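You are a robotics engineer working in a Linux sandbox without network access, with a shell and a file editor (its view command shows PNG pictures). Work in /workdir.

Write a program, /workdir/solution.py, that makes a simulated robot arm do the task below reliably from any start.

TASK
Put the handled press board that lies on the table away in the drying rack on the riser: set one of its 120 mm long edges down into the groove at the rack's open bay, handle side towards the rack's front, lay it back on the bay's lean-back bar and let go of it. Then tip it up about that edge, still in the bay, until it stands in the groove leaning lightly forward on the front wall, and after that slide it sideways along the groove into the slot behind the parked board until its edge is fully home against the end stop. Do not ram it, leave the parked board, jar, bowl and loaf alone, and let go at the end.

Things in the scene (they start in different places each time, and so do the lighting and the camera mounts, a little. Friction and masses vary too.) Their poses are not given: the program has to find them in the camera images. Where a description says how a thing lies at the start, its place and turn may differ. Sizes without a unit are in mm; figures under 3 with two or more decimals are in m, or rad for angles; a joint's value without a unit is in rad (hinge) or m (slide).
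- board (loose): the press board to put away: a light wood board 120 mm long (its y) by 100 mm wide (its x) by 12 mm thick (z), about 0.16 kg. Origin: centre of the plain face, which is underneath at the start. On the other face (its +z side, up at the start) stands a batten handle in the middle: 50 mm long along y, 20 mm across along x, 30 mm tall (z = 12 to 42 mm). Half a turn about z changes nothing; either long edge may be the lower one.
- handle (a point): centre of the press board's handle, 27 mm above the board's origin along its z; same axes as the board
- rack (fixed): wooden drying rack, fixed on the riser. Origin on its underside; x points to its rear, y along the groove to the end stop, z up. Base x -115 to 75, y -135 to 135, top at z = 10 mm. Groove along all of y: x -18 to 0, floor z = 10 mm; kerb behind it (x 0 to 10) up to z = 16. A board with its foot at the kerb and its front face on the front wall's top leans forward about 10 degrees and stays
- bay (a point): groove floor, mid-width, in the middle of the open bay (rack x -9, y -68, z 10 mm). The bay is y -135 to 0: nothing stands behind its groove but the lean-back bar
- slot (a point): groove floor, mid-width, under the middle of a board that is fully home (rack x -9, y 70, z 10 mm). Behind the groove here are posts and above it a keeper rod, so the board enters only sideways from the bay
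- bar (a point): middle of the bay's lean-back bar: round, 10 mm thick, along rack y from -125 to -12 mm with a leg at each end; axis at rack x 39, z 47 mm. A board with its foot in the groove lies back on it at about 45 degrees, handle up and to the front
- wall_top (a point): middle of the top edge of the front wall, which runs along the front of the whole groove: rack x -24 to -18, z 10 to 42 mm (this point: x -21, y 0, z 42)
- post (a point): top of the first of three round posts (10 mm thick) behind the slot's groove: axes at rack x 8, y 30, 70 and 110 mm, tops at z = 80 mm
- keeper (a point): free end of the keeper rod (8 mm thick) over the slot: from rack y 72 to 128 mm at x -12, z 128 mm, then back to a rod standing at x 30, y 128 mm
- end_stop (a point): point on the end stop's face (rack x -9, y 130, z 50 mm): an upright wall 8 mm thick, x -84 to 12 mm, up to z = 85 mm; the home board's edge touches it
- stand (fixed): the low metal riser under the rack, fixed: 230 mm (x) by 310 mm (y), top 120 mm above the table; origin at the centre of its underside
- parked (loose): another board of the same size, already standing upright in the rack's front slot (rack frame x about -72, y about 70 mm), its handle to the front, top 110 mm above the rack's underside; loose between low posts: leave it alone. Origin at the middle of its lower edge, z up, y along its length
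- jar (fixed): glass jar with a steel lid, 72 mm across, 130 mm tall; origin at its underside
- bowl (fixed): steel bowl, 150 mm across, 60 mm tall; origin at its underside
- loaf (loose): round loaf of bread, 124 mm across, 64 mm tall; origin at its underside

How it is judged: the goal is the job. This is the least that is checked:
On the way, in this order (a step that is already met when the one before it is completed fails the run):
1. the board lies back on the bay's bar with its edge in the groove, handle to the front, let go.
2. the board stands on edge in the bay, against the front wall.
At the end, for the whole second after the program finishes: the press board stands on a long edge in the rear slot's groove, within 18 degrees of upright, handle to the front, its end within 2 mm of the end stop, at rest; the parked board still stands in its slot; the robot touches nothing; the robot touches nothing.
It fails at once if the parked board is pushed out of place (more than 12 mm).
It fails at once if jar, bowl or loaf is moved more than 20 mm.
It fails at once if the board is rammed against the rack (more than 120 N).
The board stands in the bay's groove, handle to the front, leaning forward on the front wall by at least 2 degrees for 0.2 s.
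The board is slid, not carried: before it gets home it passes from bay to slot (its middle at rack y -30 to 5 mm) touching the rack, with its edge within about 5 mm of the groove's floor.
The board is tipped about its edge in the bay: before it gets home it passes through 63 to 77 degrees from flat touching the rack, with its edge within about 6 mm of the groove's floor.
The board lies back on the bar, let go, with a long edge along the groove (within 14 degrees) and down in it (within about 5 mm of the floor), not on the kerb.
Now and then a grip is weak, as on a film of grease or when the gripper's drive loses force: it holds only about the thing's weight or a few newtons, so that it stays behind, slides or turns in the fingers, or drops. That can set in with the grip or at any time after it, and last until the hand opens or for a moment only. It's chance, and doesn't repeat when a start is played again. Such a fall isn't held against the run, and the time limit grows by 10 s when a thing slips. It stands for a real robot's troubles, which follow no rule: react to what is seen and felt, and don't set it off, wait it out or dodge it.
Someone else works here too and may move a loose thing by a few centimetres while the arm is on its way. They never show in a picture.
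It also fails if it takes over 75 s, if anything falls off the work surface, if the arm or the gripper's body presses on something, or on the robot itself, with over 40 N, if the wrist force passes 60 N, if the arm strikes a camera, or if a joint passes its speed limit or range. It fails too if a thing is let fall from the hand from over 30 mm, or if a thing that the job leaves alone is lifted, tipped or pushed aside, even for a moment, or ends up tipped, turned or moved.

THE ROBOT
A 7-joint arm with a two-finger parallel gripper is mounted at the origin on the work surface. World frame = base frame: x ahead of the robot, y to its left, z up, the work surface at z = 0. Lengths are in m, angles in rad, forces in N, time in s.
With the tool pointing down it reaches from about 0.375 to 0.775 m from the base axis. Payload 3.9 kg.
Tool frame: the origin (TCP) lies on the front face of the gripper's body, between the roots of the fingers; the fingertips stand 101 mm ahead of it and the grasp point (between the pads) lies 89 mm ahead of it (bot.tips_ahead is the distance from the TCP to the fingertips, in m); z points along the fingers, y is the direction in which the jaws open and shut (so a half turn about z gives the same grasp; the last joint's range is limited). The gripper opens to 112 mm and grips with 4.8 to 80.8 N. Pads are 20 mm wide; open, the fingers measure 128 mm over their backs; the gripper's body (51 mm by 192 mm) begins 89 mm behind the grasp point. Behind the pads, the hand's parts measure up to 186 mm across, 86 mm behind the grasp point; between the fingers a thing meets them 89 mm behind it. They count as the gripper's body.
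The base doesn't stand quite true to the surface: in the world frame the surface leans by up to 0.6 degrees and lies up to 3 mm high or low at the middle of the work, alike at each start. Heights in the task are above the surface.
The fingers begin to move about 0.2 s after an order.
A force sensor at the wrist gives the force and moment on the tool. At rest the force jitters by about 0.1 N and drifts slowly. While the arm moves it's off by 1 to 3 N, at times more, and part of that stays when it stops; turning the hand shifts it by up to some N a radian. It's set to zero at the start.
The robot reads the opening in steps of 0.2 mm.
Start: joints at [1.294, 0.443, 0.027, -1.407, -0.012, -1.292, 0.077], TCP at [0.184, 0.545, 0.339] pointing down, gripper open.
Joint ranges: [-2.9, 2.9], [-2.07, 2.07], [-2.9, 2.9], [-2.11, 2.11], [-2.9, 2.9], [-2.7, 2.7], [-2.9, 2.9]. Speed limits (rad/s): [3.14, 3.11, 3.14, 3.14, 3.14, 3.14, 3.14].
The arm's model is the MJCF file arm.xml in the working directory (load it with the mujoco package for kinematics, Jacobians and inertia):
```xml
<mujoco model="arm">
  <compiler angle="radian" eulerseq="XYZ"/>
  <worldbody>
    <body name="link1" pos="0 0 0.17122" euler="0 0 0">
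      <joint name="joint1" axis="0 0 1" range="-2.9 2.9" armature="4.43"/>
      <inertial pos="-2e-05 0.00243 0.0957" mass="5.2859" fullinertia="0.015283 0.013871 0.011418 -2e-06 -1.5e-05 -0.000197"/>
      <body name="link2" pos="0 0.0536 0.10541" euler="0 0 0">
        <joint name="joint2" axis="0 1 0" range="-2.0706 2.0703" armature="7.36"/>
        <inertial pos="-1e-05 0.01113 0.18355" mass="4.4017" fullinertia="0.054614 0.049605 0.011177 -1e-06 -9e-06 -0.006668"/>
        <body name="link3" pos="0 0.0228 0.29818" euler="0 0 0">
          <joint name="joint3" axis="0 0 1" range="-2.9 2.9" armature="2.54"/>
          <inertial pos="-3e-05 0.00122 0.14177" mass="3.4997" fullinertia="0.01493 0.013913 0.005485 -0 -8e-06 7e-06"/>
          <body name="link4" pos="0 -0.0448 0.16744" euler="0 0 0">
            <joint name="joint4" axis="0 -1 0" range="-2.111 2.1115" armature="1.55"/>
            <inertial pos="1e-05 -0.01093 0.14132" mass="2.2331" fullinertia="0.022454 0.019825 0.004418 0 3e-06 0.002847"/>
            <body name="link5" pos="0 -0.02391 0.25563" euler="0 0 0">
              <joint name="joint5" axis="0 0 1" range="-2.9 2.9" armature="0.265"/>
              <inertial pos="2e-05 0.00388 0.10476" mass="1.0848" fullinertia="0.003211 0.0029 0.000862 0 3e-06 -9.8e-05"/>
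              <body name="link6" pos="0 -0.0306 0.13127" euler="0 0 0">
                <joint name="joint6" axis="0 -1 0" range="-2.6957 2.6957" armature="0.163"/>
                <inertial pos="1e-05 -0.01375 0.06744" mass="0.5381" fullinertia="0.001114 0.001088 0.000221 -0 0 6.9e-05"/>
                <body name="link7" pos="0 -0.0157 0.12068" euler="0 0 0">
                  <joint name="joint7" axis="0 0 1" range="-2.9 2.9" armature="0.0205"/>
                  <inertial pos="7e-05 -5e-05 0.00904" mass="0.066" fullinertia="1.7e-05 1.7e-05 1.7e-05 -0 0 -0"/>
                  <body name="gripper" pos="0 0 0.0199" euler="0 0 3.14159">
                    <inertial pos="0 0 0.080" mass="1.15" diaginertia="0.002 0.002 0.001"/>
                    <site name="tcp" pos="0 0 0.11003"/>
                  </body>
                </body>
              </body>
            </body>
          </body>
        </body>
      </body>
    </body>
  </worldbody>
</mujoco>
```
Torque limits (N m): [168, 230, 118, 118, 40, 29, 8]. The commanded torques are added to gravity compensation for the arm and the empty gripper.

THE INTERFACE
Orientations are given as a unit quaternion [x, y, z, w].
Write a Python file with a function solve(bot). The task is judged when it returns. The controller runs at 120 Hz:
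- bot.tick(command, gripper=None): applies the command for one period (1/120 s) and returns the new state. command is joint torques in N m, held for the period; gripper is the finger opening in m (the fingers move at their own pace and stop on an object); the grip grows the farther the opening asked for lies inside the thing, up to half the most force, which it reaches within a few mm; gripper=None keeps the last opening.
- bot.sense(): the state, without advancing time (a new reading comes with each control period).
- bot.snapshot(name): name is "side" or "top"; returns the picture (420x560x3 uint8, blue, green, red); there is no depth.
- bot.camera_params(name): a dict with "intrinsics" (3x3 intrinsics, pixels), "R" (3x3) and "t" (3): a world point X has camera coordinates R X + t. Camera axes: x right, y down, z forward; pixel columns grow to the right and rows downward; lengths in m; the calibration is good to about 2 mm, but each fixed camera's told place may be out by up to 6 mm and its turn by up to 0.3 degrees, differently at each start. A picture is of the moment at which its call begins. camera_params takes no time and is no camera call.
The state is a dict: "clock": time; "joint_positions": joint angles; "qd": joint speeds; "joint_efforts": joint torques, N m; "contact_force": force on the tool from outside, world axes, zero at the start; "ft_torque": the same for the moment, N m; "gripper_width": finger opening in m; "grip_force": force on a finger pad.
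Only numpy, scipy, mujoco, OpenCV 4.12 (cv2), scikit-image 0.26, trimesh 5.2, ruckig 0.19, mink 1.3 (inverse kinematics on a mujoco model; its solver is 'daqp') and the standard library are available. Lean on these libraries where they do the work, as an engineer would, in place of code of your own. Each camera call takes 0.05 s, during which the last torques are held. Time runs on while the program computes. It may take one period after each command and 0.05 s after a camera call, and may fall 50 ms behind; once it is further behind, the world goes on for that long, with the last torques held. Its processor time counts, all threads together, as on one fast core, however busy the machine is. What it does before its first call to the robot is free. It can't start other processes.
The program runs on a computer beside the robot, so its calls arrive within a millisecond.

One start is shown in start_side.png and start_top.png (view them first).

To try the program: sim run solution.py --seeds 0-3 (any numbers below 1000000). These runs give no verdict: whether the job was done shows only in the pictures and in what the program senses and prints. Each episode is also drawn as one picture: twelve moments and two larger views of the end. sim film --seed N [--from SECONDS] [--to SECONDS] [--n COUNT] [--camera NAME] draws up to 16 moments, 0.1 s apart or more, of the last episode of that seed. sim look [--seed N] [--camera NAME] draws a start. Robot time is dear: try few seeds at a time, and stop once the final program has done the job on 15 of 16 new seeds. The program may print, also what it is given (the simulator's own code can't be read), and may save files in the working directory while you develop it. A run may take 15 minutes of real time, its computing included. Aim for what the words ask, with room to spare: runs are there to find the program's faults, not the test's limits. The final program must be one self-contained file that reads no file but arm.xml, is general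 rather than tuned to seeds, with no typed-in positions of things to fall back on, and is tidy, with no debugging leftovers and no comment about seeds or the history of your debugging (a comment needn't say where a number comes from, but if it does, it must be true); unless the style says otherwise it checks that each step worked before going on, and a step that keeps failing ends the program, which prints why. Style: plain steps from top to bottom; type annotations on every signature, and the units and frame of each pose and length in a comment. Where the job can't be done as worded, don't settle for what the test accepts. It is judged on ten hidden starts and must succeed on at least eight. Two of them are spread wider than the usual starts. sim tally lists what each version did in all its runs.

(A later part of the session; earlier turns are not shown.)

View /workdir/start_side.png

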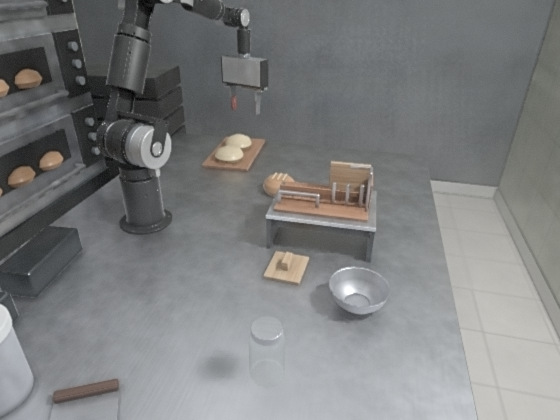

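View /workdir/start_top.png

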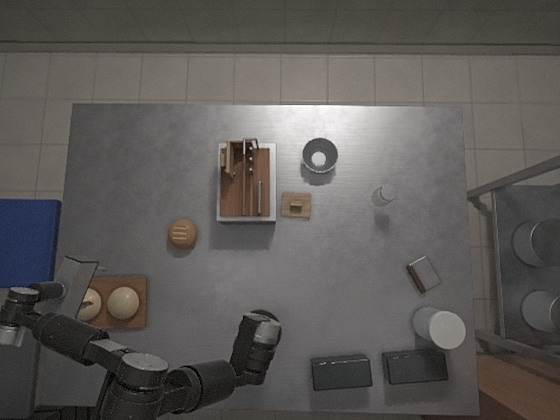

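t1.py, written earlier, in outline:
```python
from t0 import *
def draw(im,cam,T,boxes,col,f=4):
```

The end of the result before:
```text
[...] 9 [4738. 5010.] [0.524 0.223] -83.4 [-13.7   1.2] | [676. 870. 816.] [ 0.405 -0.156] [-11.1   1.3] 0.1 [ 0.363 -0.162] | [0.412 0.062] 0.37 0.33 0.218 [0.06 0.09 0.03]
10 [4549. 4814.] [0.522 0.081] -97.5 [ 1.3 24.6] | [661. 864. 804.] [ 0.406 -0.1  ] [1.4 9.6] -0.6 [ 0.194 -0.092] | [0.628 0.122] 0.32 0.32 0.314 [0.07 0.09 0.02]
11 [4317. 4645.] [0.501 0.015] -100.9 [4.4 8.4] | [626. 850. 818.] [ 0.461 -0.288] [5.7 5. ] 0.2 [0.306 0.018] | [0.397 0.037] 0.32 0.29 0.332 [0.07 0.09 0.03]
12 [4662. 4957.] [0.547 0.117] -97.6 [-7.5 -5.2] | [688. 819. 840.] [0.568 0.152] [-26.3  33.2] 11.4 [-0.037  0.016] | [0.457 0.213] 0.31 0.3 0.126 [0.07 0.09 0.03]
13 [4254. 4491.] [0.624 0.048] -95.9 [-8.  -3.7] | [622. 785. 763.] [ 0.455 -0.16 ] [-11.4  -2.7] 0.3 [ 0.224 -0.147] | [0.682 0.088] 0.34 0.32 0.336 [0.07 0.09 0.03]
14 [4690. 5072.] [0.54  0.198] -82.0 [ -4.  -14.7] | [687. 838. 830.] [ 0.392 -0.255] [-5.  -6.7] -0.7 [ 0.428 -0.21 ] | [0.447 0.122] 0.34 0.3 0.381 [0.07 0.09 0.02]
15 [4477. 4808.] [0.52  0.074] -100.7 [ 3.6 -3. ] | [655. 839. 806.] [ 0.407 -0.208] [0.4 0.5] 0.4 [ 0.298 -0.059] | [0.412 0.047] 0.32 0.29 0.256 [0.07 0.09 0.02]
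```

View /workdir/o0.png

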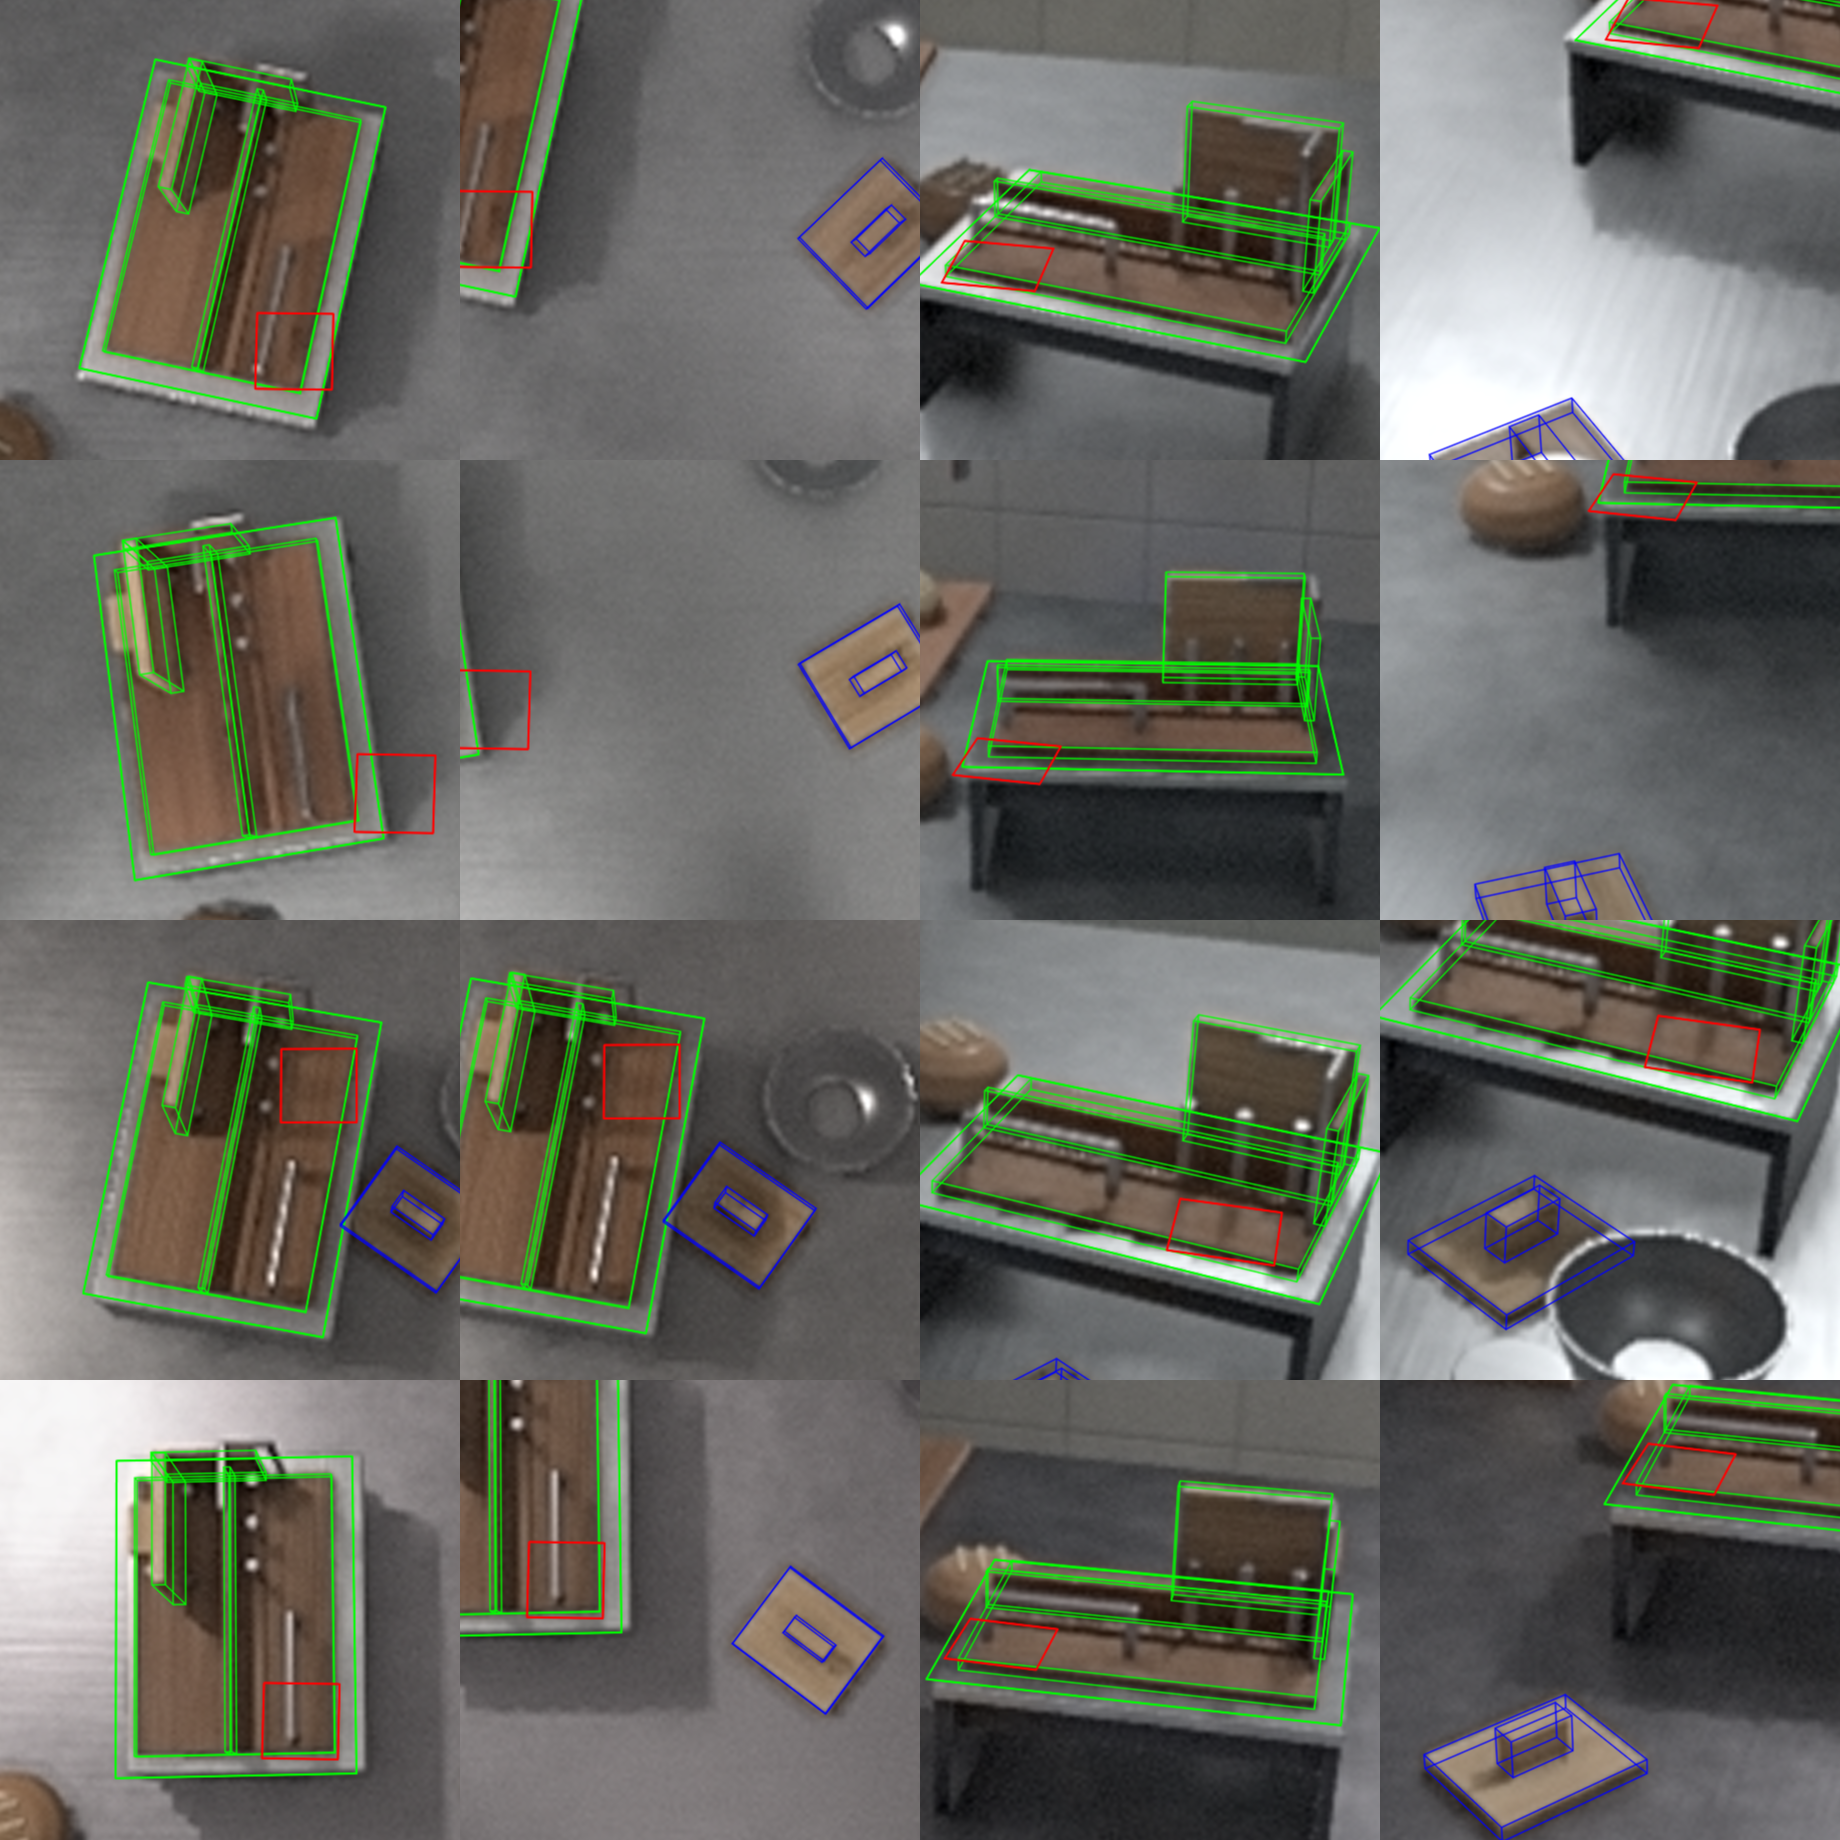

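```bash
cd /workdir; cat > t2.py <<'E'
from t1 import *
nop=lambda:None
yaw=lambda M:np.degrees(np.arctan2(M[1,0],M[0,0]))
FB,FW,FP,FR=Shape(BASE,.008),Shape(WALL,.008),Shape(PARKED,.008),Shape((*RISER[:2],(0,0)),.008)
tiles=[]
for s in range(16):
    v,d=load(s);T,S=v['top'],v['side']
    c=[search(lambda p:rack_score(T,p),shifted(pose(c-[0,0,.01],(0,0,a+k))@pose((.02,0,0))),(.04,.04,.6),nop,25,36) for c,a in blobs(T,T.wood,.13,.03) for k in(0,np.pi)]
    sc,R=max(c,key=lambda x:x[0])
    _,Rf=search(lambda p:T.outline(FB,p)+T.outline(FW,p)+T.outline(FR,p),shifted(R),(.008,.008,.06),nop,40)
    out=[]
    for sh in(FB,FW,FR,FP):
        _,Rx=search(lambda p:T.outline(sh,p),shifted(Rf),(.005,.005,.04),nop,40);D=np.linalg.inv(Rf)@Rx
        out.append(np.r_[D[:2,3]*1e3,yaw(D)].round(1))
    _,R2=search(lambda p:rack_score(S,p),shifted(Rf),(.04,.025),nop,20,30)
    _,R3=search(lambda p:S.outline(FB,p)+S.outline(FW,p)+S.outline(FR,p)+S.outline(FP,p),shifted(R2),(.015,.008),nop,20,30)
    D=np.linalg.inv(Rf)@R
    print(s,np.r_[D[:2,3]*1e3,yaw(D)].round(1),*out,((R2-Rf)[:2,3]*1e3).round(1),((R3-Rf)[:2,3]*1e3).round(1))
    for n,Rr in(('top',Rf),('side',R3)):
        im=cv2.resize(d[n][0],None,fx=4,fy=4,interpolation=cv2.INTER_CUBIC);cam=v[n].camera
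        for b in [BASE,WALL,PARKED,END_STOP,(*RISER[:2],(0,0)),((.039,.039),(-.125,-.012),(.047,.047)),((.008,.008),(.03,.11),(.08,.08))]:
            for p in (cam.project(apply(Rr,corners(b)))+.5)*4-.5: cv2.circle(im,tuple((p*16).astype(int)),24,(0,255,0),-1,cv2.LINE_AA,4)
        tiles.append(crop(im,cam,apply(Rr,[-.02,0,.02]),230))
for k in range(2):cv2.imwrite(f'o{k}.png',np.vstack([np.hstack(tiles[16*k+4*i:16*k+4*i+4]) for i in range(4)]))
E
OMP_NUM_THREADS=1 python3 t2.py
```

View /workdir/o1.png

```text
0 [-0.8  8.   0. ] [ 1.4  5.  -0.7] [-3.   4.9 -0.2] [-0.1 -1.4 -0. ] [-2.8  5.  -0.8] [ 6.7 -2.8] [ 2.3 -3.2]
1 [-2.7 -0.8  0.7] [-2.5  0.   0.3] [-1.  -1.3 -0.5] [1.7 0.4 0.3] [-4.8 -1.   0.7] [ 0.3 -8.6] [ 3.4 -8.2]
2 [-4.9  1.6 -1. ] [ 1.5  2.8 -0.4] [-2.5  2.   0.6] [ 0.2 -1.2  0.1] [-3.6  4.1  0.1] [6.2 5.3] [5.4 4. ]
3 [-5.4 -1.7  0.7] [-3.9 -3.4  0. ] [-5.  -2.9  1.3] [ 2.5  1.2 -0.1] [-5.   0.4  2.2] [0.7 4.2] [5.5 1.4]
4 [-0.2 -1.8  0.1] [-1.  -2.5  0.3] [-0.1 -4.8  0.2] [ 1.1  1.  -0.2] [ 0.5 -1.2  1.2] [-2.8 -4.5] [-1.2 -1.7]
5 [-6.4 -0.9  0. ] [-4.4 -1.5 -0.2] [-5.  -2.5  2.3] [2.1 1.2 0.1] [-5.  -1.2  1.8] [-3.8 15.2] [-3.7  1. ]
6 [-0.4  1.2 -0. ] [2.1 3.4 0.1] [5.  1.5 1.1] [-2.  -0.9  0. ] [-0.6  4.3  0.6] [7.1 6.4] [ 4.7 -8.5]
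7 [-2.   4.5  0.6] [-3.   4.1  0.5] [-0.7  4.8 -0.3] [ 3.2 -1.7 -0. ] [-4.   5.  -0.6] [2.3 7.8] [-0.1  7.5]
8 [ 0.3 -0.7 -0.2] [ 0.4 -1.3  0.1] [-0.5  0.4  0.2] [-0.   0.7 -0.2] [2.  0.2 0.4] [-4.1 -5.3] [-0.4 -4.4]
9 [-0.9  8.   0.4] [ 1.5  5.  -1. ] [-3.3  5.   2.2] [-0.8 -1.3  0.3] [-4.2  5.  -0.5] [-6.4  2.7] [ -1.3 -11.9]
10 [-1.9 -7.5  0.6] [-1.  -5.  -0.1] [-4.2 -1.7  1.8] [ 0.2  0.8 -0.1] [-3.7 -4.9  0.6] [-5.9 27.5] [-4.7 15. ]
11 [-2.1  4.4 -0.8] [-0.6  3.7  0.3] [-2.4  4.8 -0.5] [ 3.7 -2.9 -0.7] [-2.8  4.  -1. ] [9.9 9.2] [8.6 8.6]
12 [-1.3 -3.3 -1. ] [-1.2 -3.7 -1.1] [-3.  -3.5  0.9] [ 5.   2.2 -1.1] [-0.8 -4.9 -1.1] [-9.9 -3.3] [-7.2 -2.9]
13 [-5.5 -1.4  0.3] [-2.6 -1.6  0.3] [-4.1 -0.4  1.9] [4.9 3.  0.6] [-5.  -1.3  1.2] [-8.8  2.2] [-9.1 -8.5]
14 [-0.7  0.2 -0.1] [-1.   0.   0.3] [-5.  -1.5  0.6] [ 1.1  0.1 -0.2] [-1.3 -0.2  0.4] [ -3.5 -14. ] [-4.3 -1.3]
15 [-0.7 -0.  -0.2] [-0.8  0.4 -0. ] [-4.5  0.6  0.7] [ 1.5  5.  -0.5] [-0.9  3.5  0.6] [ 3.7 -2.3] [ 7.3 -2.1]
```

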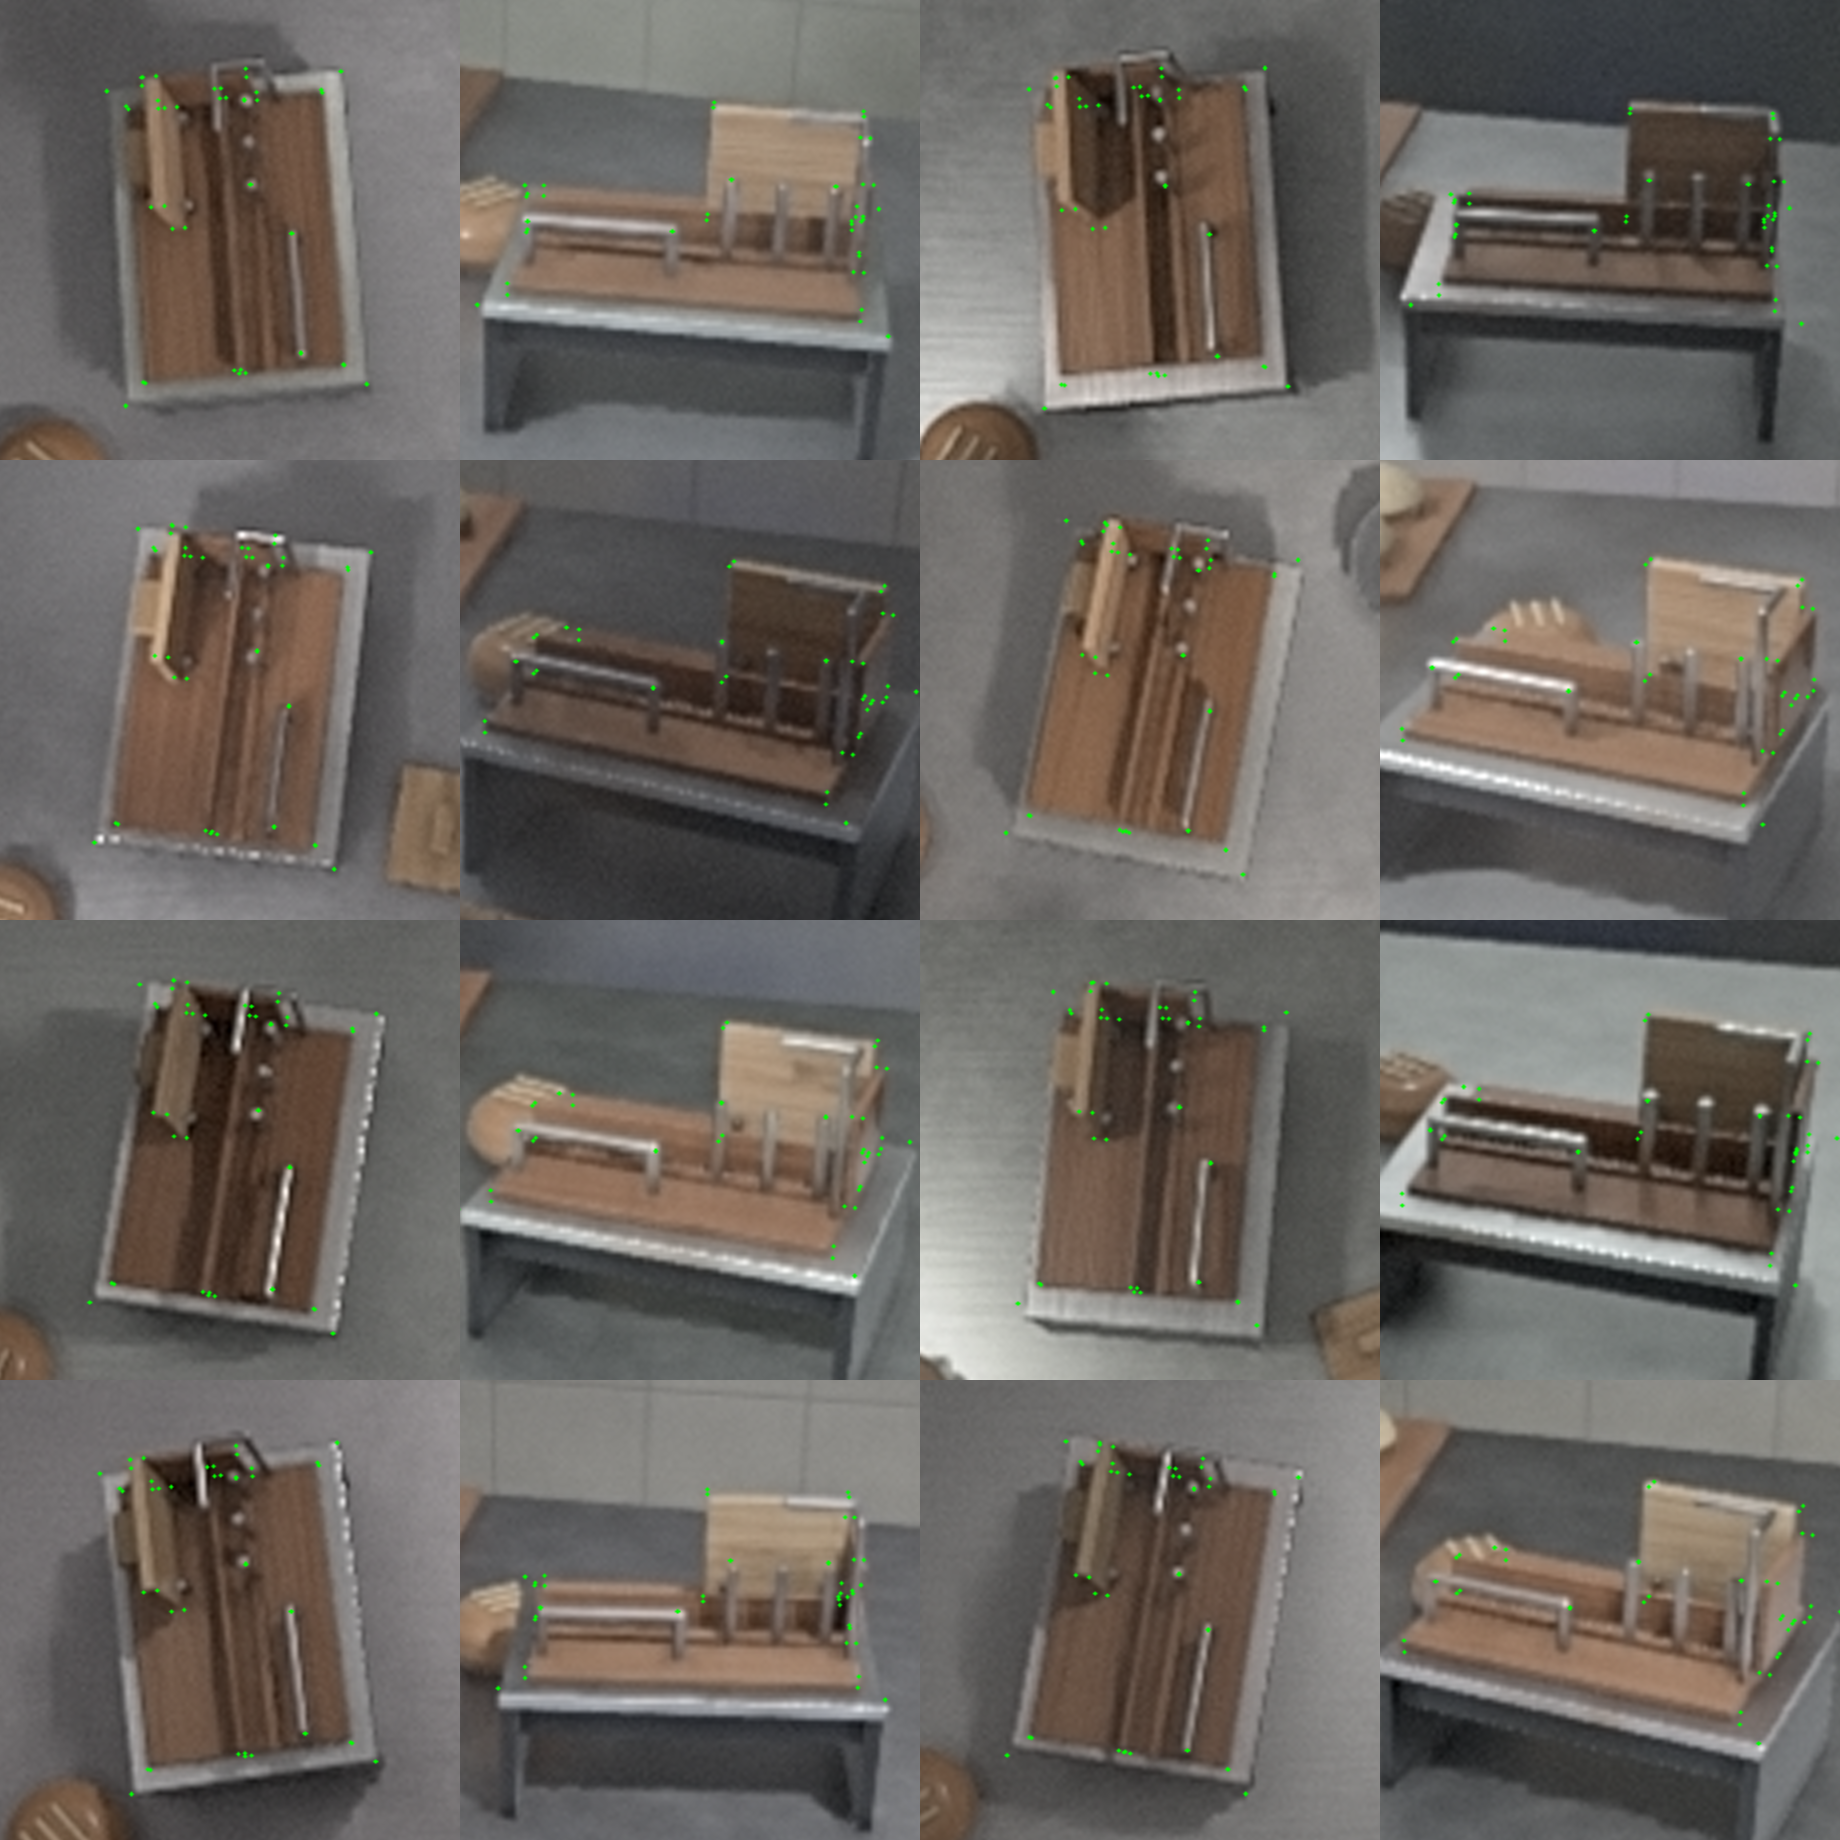

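```bash
cd /workdir; cat > t2.py <<'E'
from t1 import *
nop=lambda:None
yaw=lambda M:np.degrees(np.arctan2(M[1,0],M[0,0]))
FB,FW=Shape(BASE,.006),Shape(((-.024,-.018),(-.135,.135),(.042,.042)),.008)
RODS=[((.034,.044),(-.125,-.012),(.042,.052))]+[((.003,.013),(y-.005,y+.005),(.02,.08)) for y in(.03,.07,.11)]+[((.034,.044),(y-.005,y+.005),(.01,.042)) for y in(-.125,-.012)]
RS=[Shape(b,.005) for b in RODS]
def coarse(v,p): return sum(v.cover(v.wood,s,p) for s in(BASE_SHAPE,WALL_SHAPE,STOP_SHAPE,PARKED_SHAPE))-2*v.cover(v.wood,RS[0],p)+2*v.outline(BASE_SHAPE,p)
fa=lambda v,p:v.cover(v.wood,FB,p)
fb=lambda v,p:v.outline(FB,p)
fc=lambda v,p:-sum(v.cover(v.wood,s,p) for s in RS)
fine=lambda v,p:fa(v,p)+2*fb(v,p)+2*fc(v,p)+v.outline(FW,p)
tiles=[]
for s in range(16):
    v,d=load(s);T,S=v['top'],v['side']
    c=[search(lambda p:coarse(T,p),shifted(pose(c-[0,0,.01],(0,0,a+k))@pose((.02,0,0))),(.04,.04,.6),nop,25,36) for c,a in blobs(T,T.wood,.13,.03) for k in(0,np.pi)]
    sc,R=max(c,key=lambda x:x[0])
    t=time.time();_,Rf=search(lambda p:fine(T,p),shifted(R),(.008,.008,.06),nop,30);t=time.time()-t
    out=[]
    for f in(fa,fb,fc):
        _,Rx=search(lambda p:f(T,p),shifted(Rf),(.005,.005,.04),nop,30);D=np.linalg.inv(Rf)@Rx
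        out.append(np.r_[D[:2,3]*1e3,yaw(D)].round(1))
    _,R3=search(lambda p:fine(S,p),shifted(Rf),(.04,.025),nop,25,40)
    _,R4=search(lambda p:fine(S,p),shifted(R3),(.004,.004,.04),nop,25,40)
    D=np.linalg.inv(Rf)@R
    print(s,np.round([x[0] for x in c]),round(t,2),np.r_[D[:2,3]*1e3,yaw(D)].round(1),*out,((R3-Rf)[:2,3]*1e3).round(1),round(yaw(R4)-yaw(Rf),1))
    for n,Rr in(('top',Rf),('side',R3)):
        im=cv2.resize(d[n][0],None,fx=4,fy=4,interpolation=cv2.INTER_CUBIC);cam=v[n].camera
        for b in [BASE,WALL,((.039,.039),(-.125,-.012),(.047,.047)),((.008,.008),(.03,.11),(.08,.08))]:
            for p in (cam.project(apply(Rr,corners(b)))+.5)*4-.5: cv2.circle(im,tuple((p*16).astype(int)),24,(0,255,0),-1,cv2.LINE_AA,4)
        tiles.append(crop(im,cam,apply(Rr,[-.02,0,.02]),230))
for k in range(2):cv2.imwrite(f'o{k}.png',np.vstack([np.hstack(tiles[16*k+4*i:16*k+4*i+4]) for i in range(4)]))
E
OMP_NUM_THREADS=1 python3 t2.py
```

View /workdir/o1.png

```text
0 [3914. 4232.] 0.1 [-0.5 -0.8 -0.3] [-2.1  1.9  0.5] [ 1.4 -0.7 -0. ] [-3.3 -1.6  1.5] [-2.4  1.8] 0.6
1 [4170. 4572.] 0.09 [ 0.5 -2.2 -0.1] [-1.9  0.9  0.1] [ 1.8 -0.4 -0.2] [-1.5 -2.5  0.3] [  2.6 -13.2] -1.5
2 [3770. 4098.] 0.1 [-4.8 -1.2  0.3] [-2.1  2.3  0.4] [ 2.7 -1.7 -0.2] [-2.2  2.2 -0.2] [1.8 9. ] 1.5
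3 [3772. 4096.] 0.09 [ 0.4 -1.1 -0.3] [-0.4  2.3 -0.6] [ 1.  -2.  -0.4] [-1.9  3.5 -0.3] [5.9 0.1] 0.1
4 [4026. 4450.] 0.09 [-0.1 -1.6  0.1] [-1.3  2.1 -0.2] [ 0.1 -0.9  0.3] [-1.7 -1.5 -0.1] [-0.8 -7.2] -0.1
5 [3735. 4040.] 0.1 [-0.6 -1.3 -0.4] [-2.1  2.1  0.2] [ 1.2 -1.1 -0.2] [-3.  -1.1  0.7] [-4.4 11.2] 1.0
6 [4052. 4413.] 0.09 [-0.2 -1.6  0.1] [-1.5  1.8  0.4] [ 1.4 -0.9  0.2] [-0.6  1.1 -0.1] [1.  7.3] -0.7
7 [3936. 4396.] 0.09 [ 0.2 -0.6 -0. ] [-1.6  4.   0.1] [ 0.5 -1.6  0.2] [-1.6  2.9  0.2] [-4.4  5.1] -0.7
8 [3968. 4289.] 0.09 [ 0.2 -1.1 -0. ] [0.5 1.8 0.2] [ 0.4 -0.8  0. ] [ 1.3 -0.4 -0. ] [-0.6 -6.3] -0.5
9 [4011. 4317.] 0.1 [ 0.6 -0.9 -0.5] [-2.4  1.1  0.1] [ 2.8 -0.6 -0.7] [-3.1 -0.2  0.4] [-13.    1.6] -1.1
10 [3859. 4169.] 0.1 [ 0.1 -1.4  0.7] [-2.2  2.2  0.5] [ 1.5 -2.5  0.5] [-1.5  0.2  0.3] [ 1.7 12.5] 0.1
11 [3767. 4121.] 0.09 [-0.9 -1.1 -0.9] [-1.1  2.9 -0.5] [ 1.  -1.5  0.7] [-0.9 -1.  -0.4] [4.9 9.5] 0.0
12 [4029. 4431.] 0.1 [-0.9 -0.8 -0.3] [-0.8  2.6 -0.2] [-0.6 -0.6 -0.1] [-0.  -2.8 -0.3] [-5.2 -5.1] 0.5
13 [3642. 3920.] 0.09 [-0.4 -1.1 -0.7] [-1.5  2.4  0.5] [ 1.6 -0.8 -0.3] [-2.8 -0.4  0.9] [-9.8  2.8] 0.6
14 [3979. 4421.] 0.09 [-0.  -0.6 -0.3] [-0.7  3.7 -0.2] [-0.1 -1.1 -0.1] [-0.7  0.3  0.2] [ -2.6 -16.4] -1.6
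15 [3878. 4260.] 0.1 [-0.8 -0.9 -0.1] [-0.6  1.8  0.3] [-0.1 -0.6  0. ] [-0.8 -1.7 -0.3] [ 1.3 -3.1] -0.5
```

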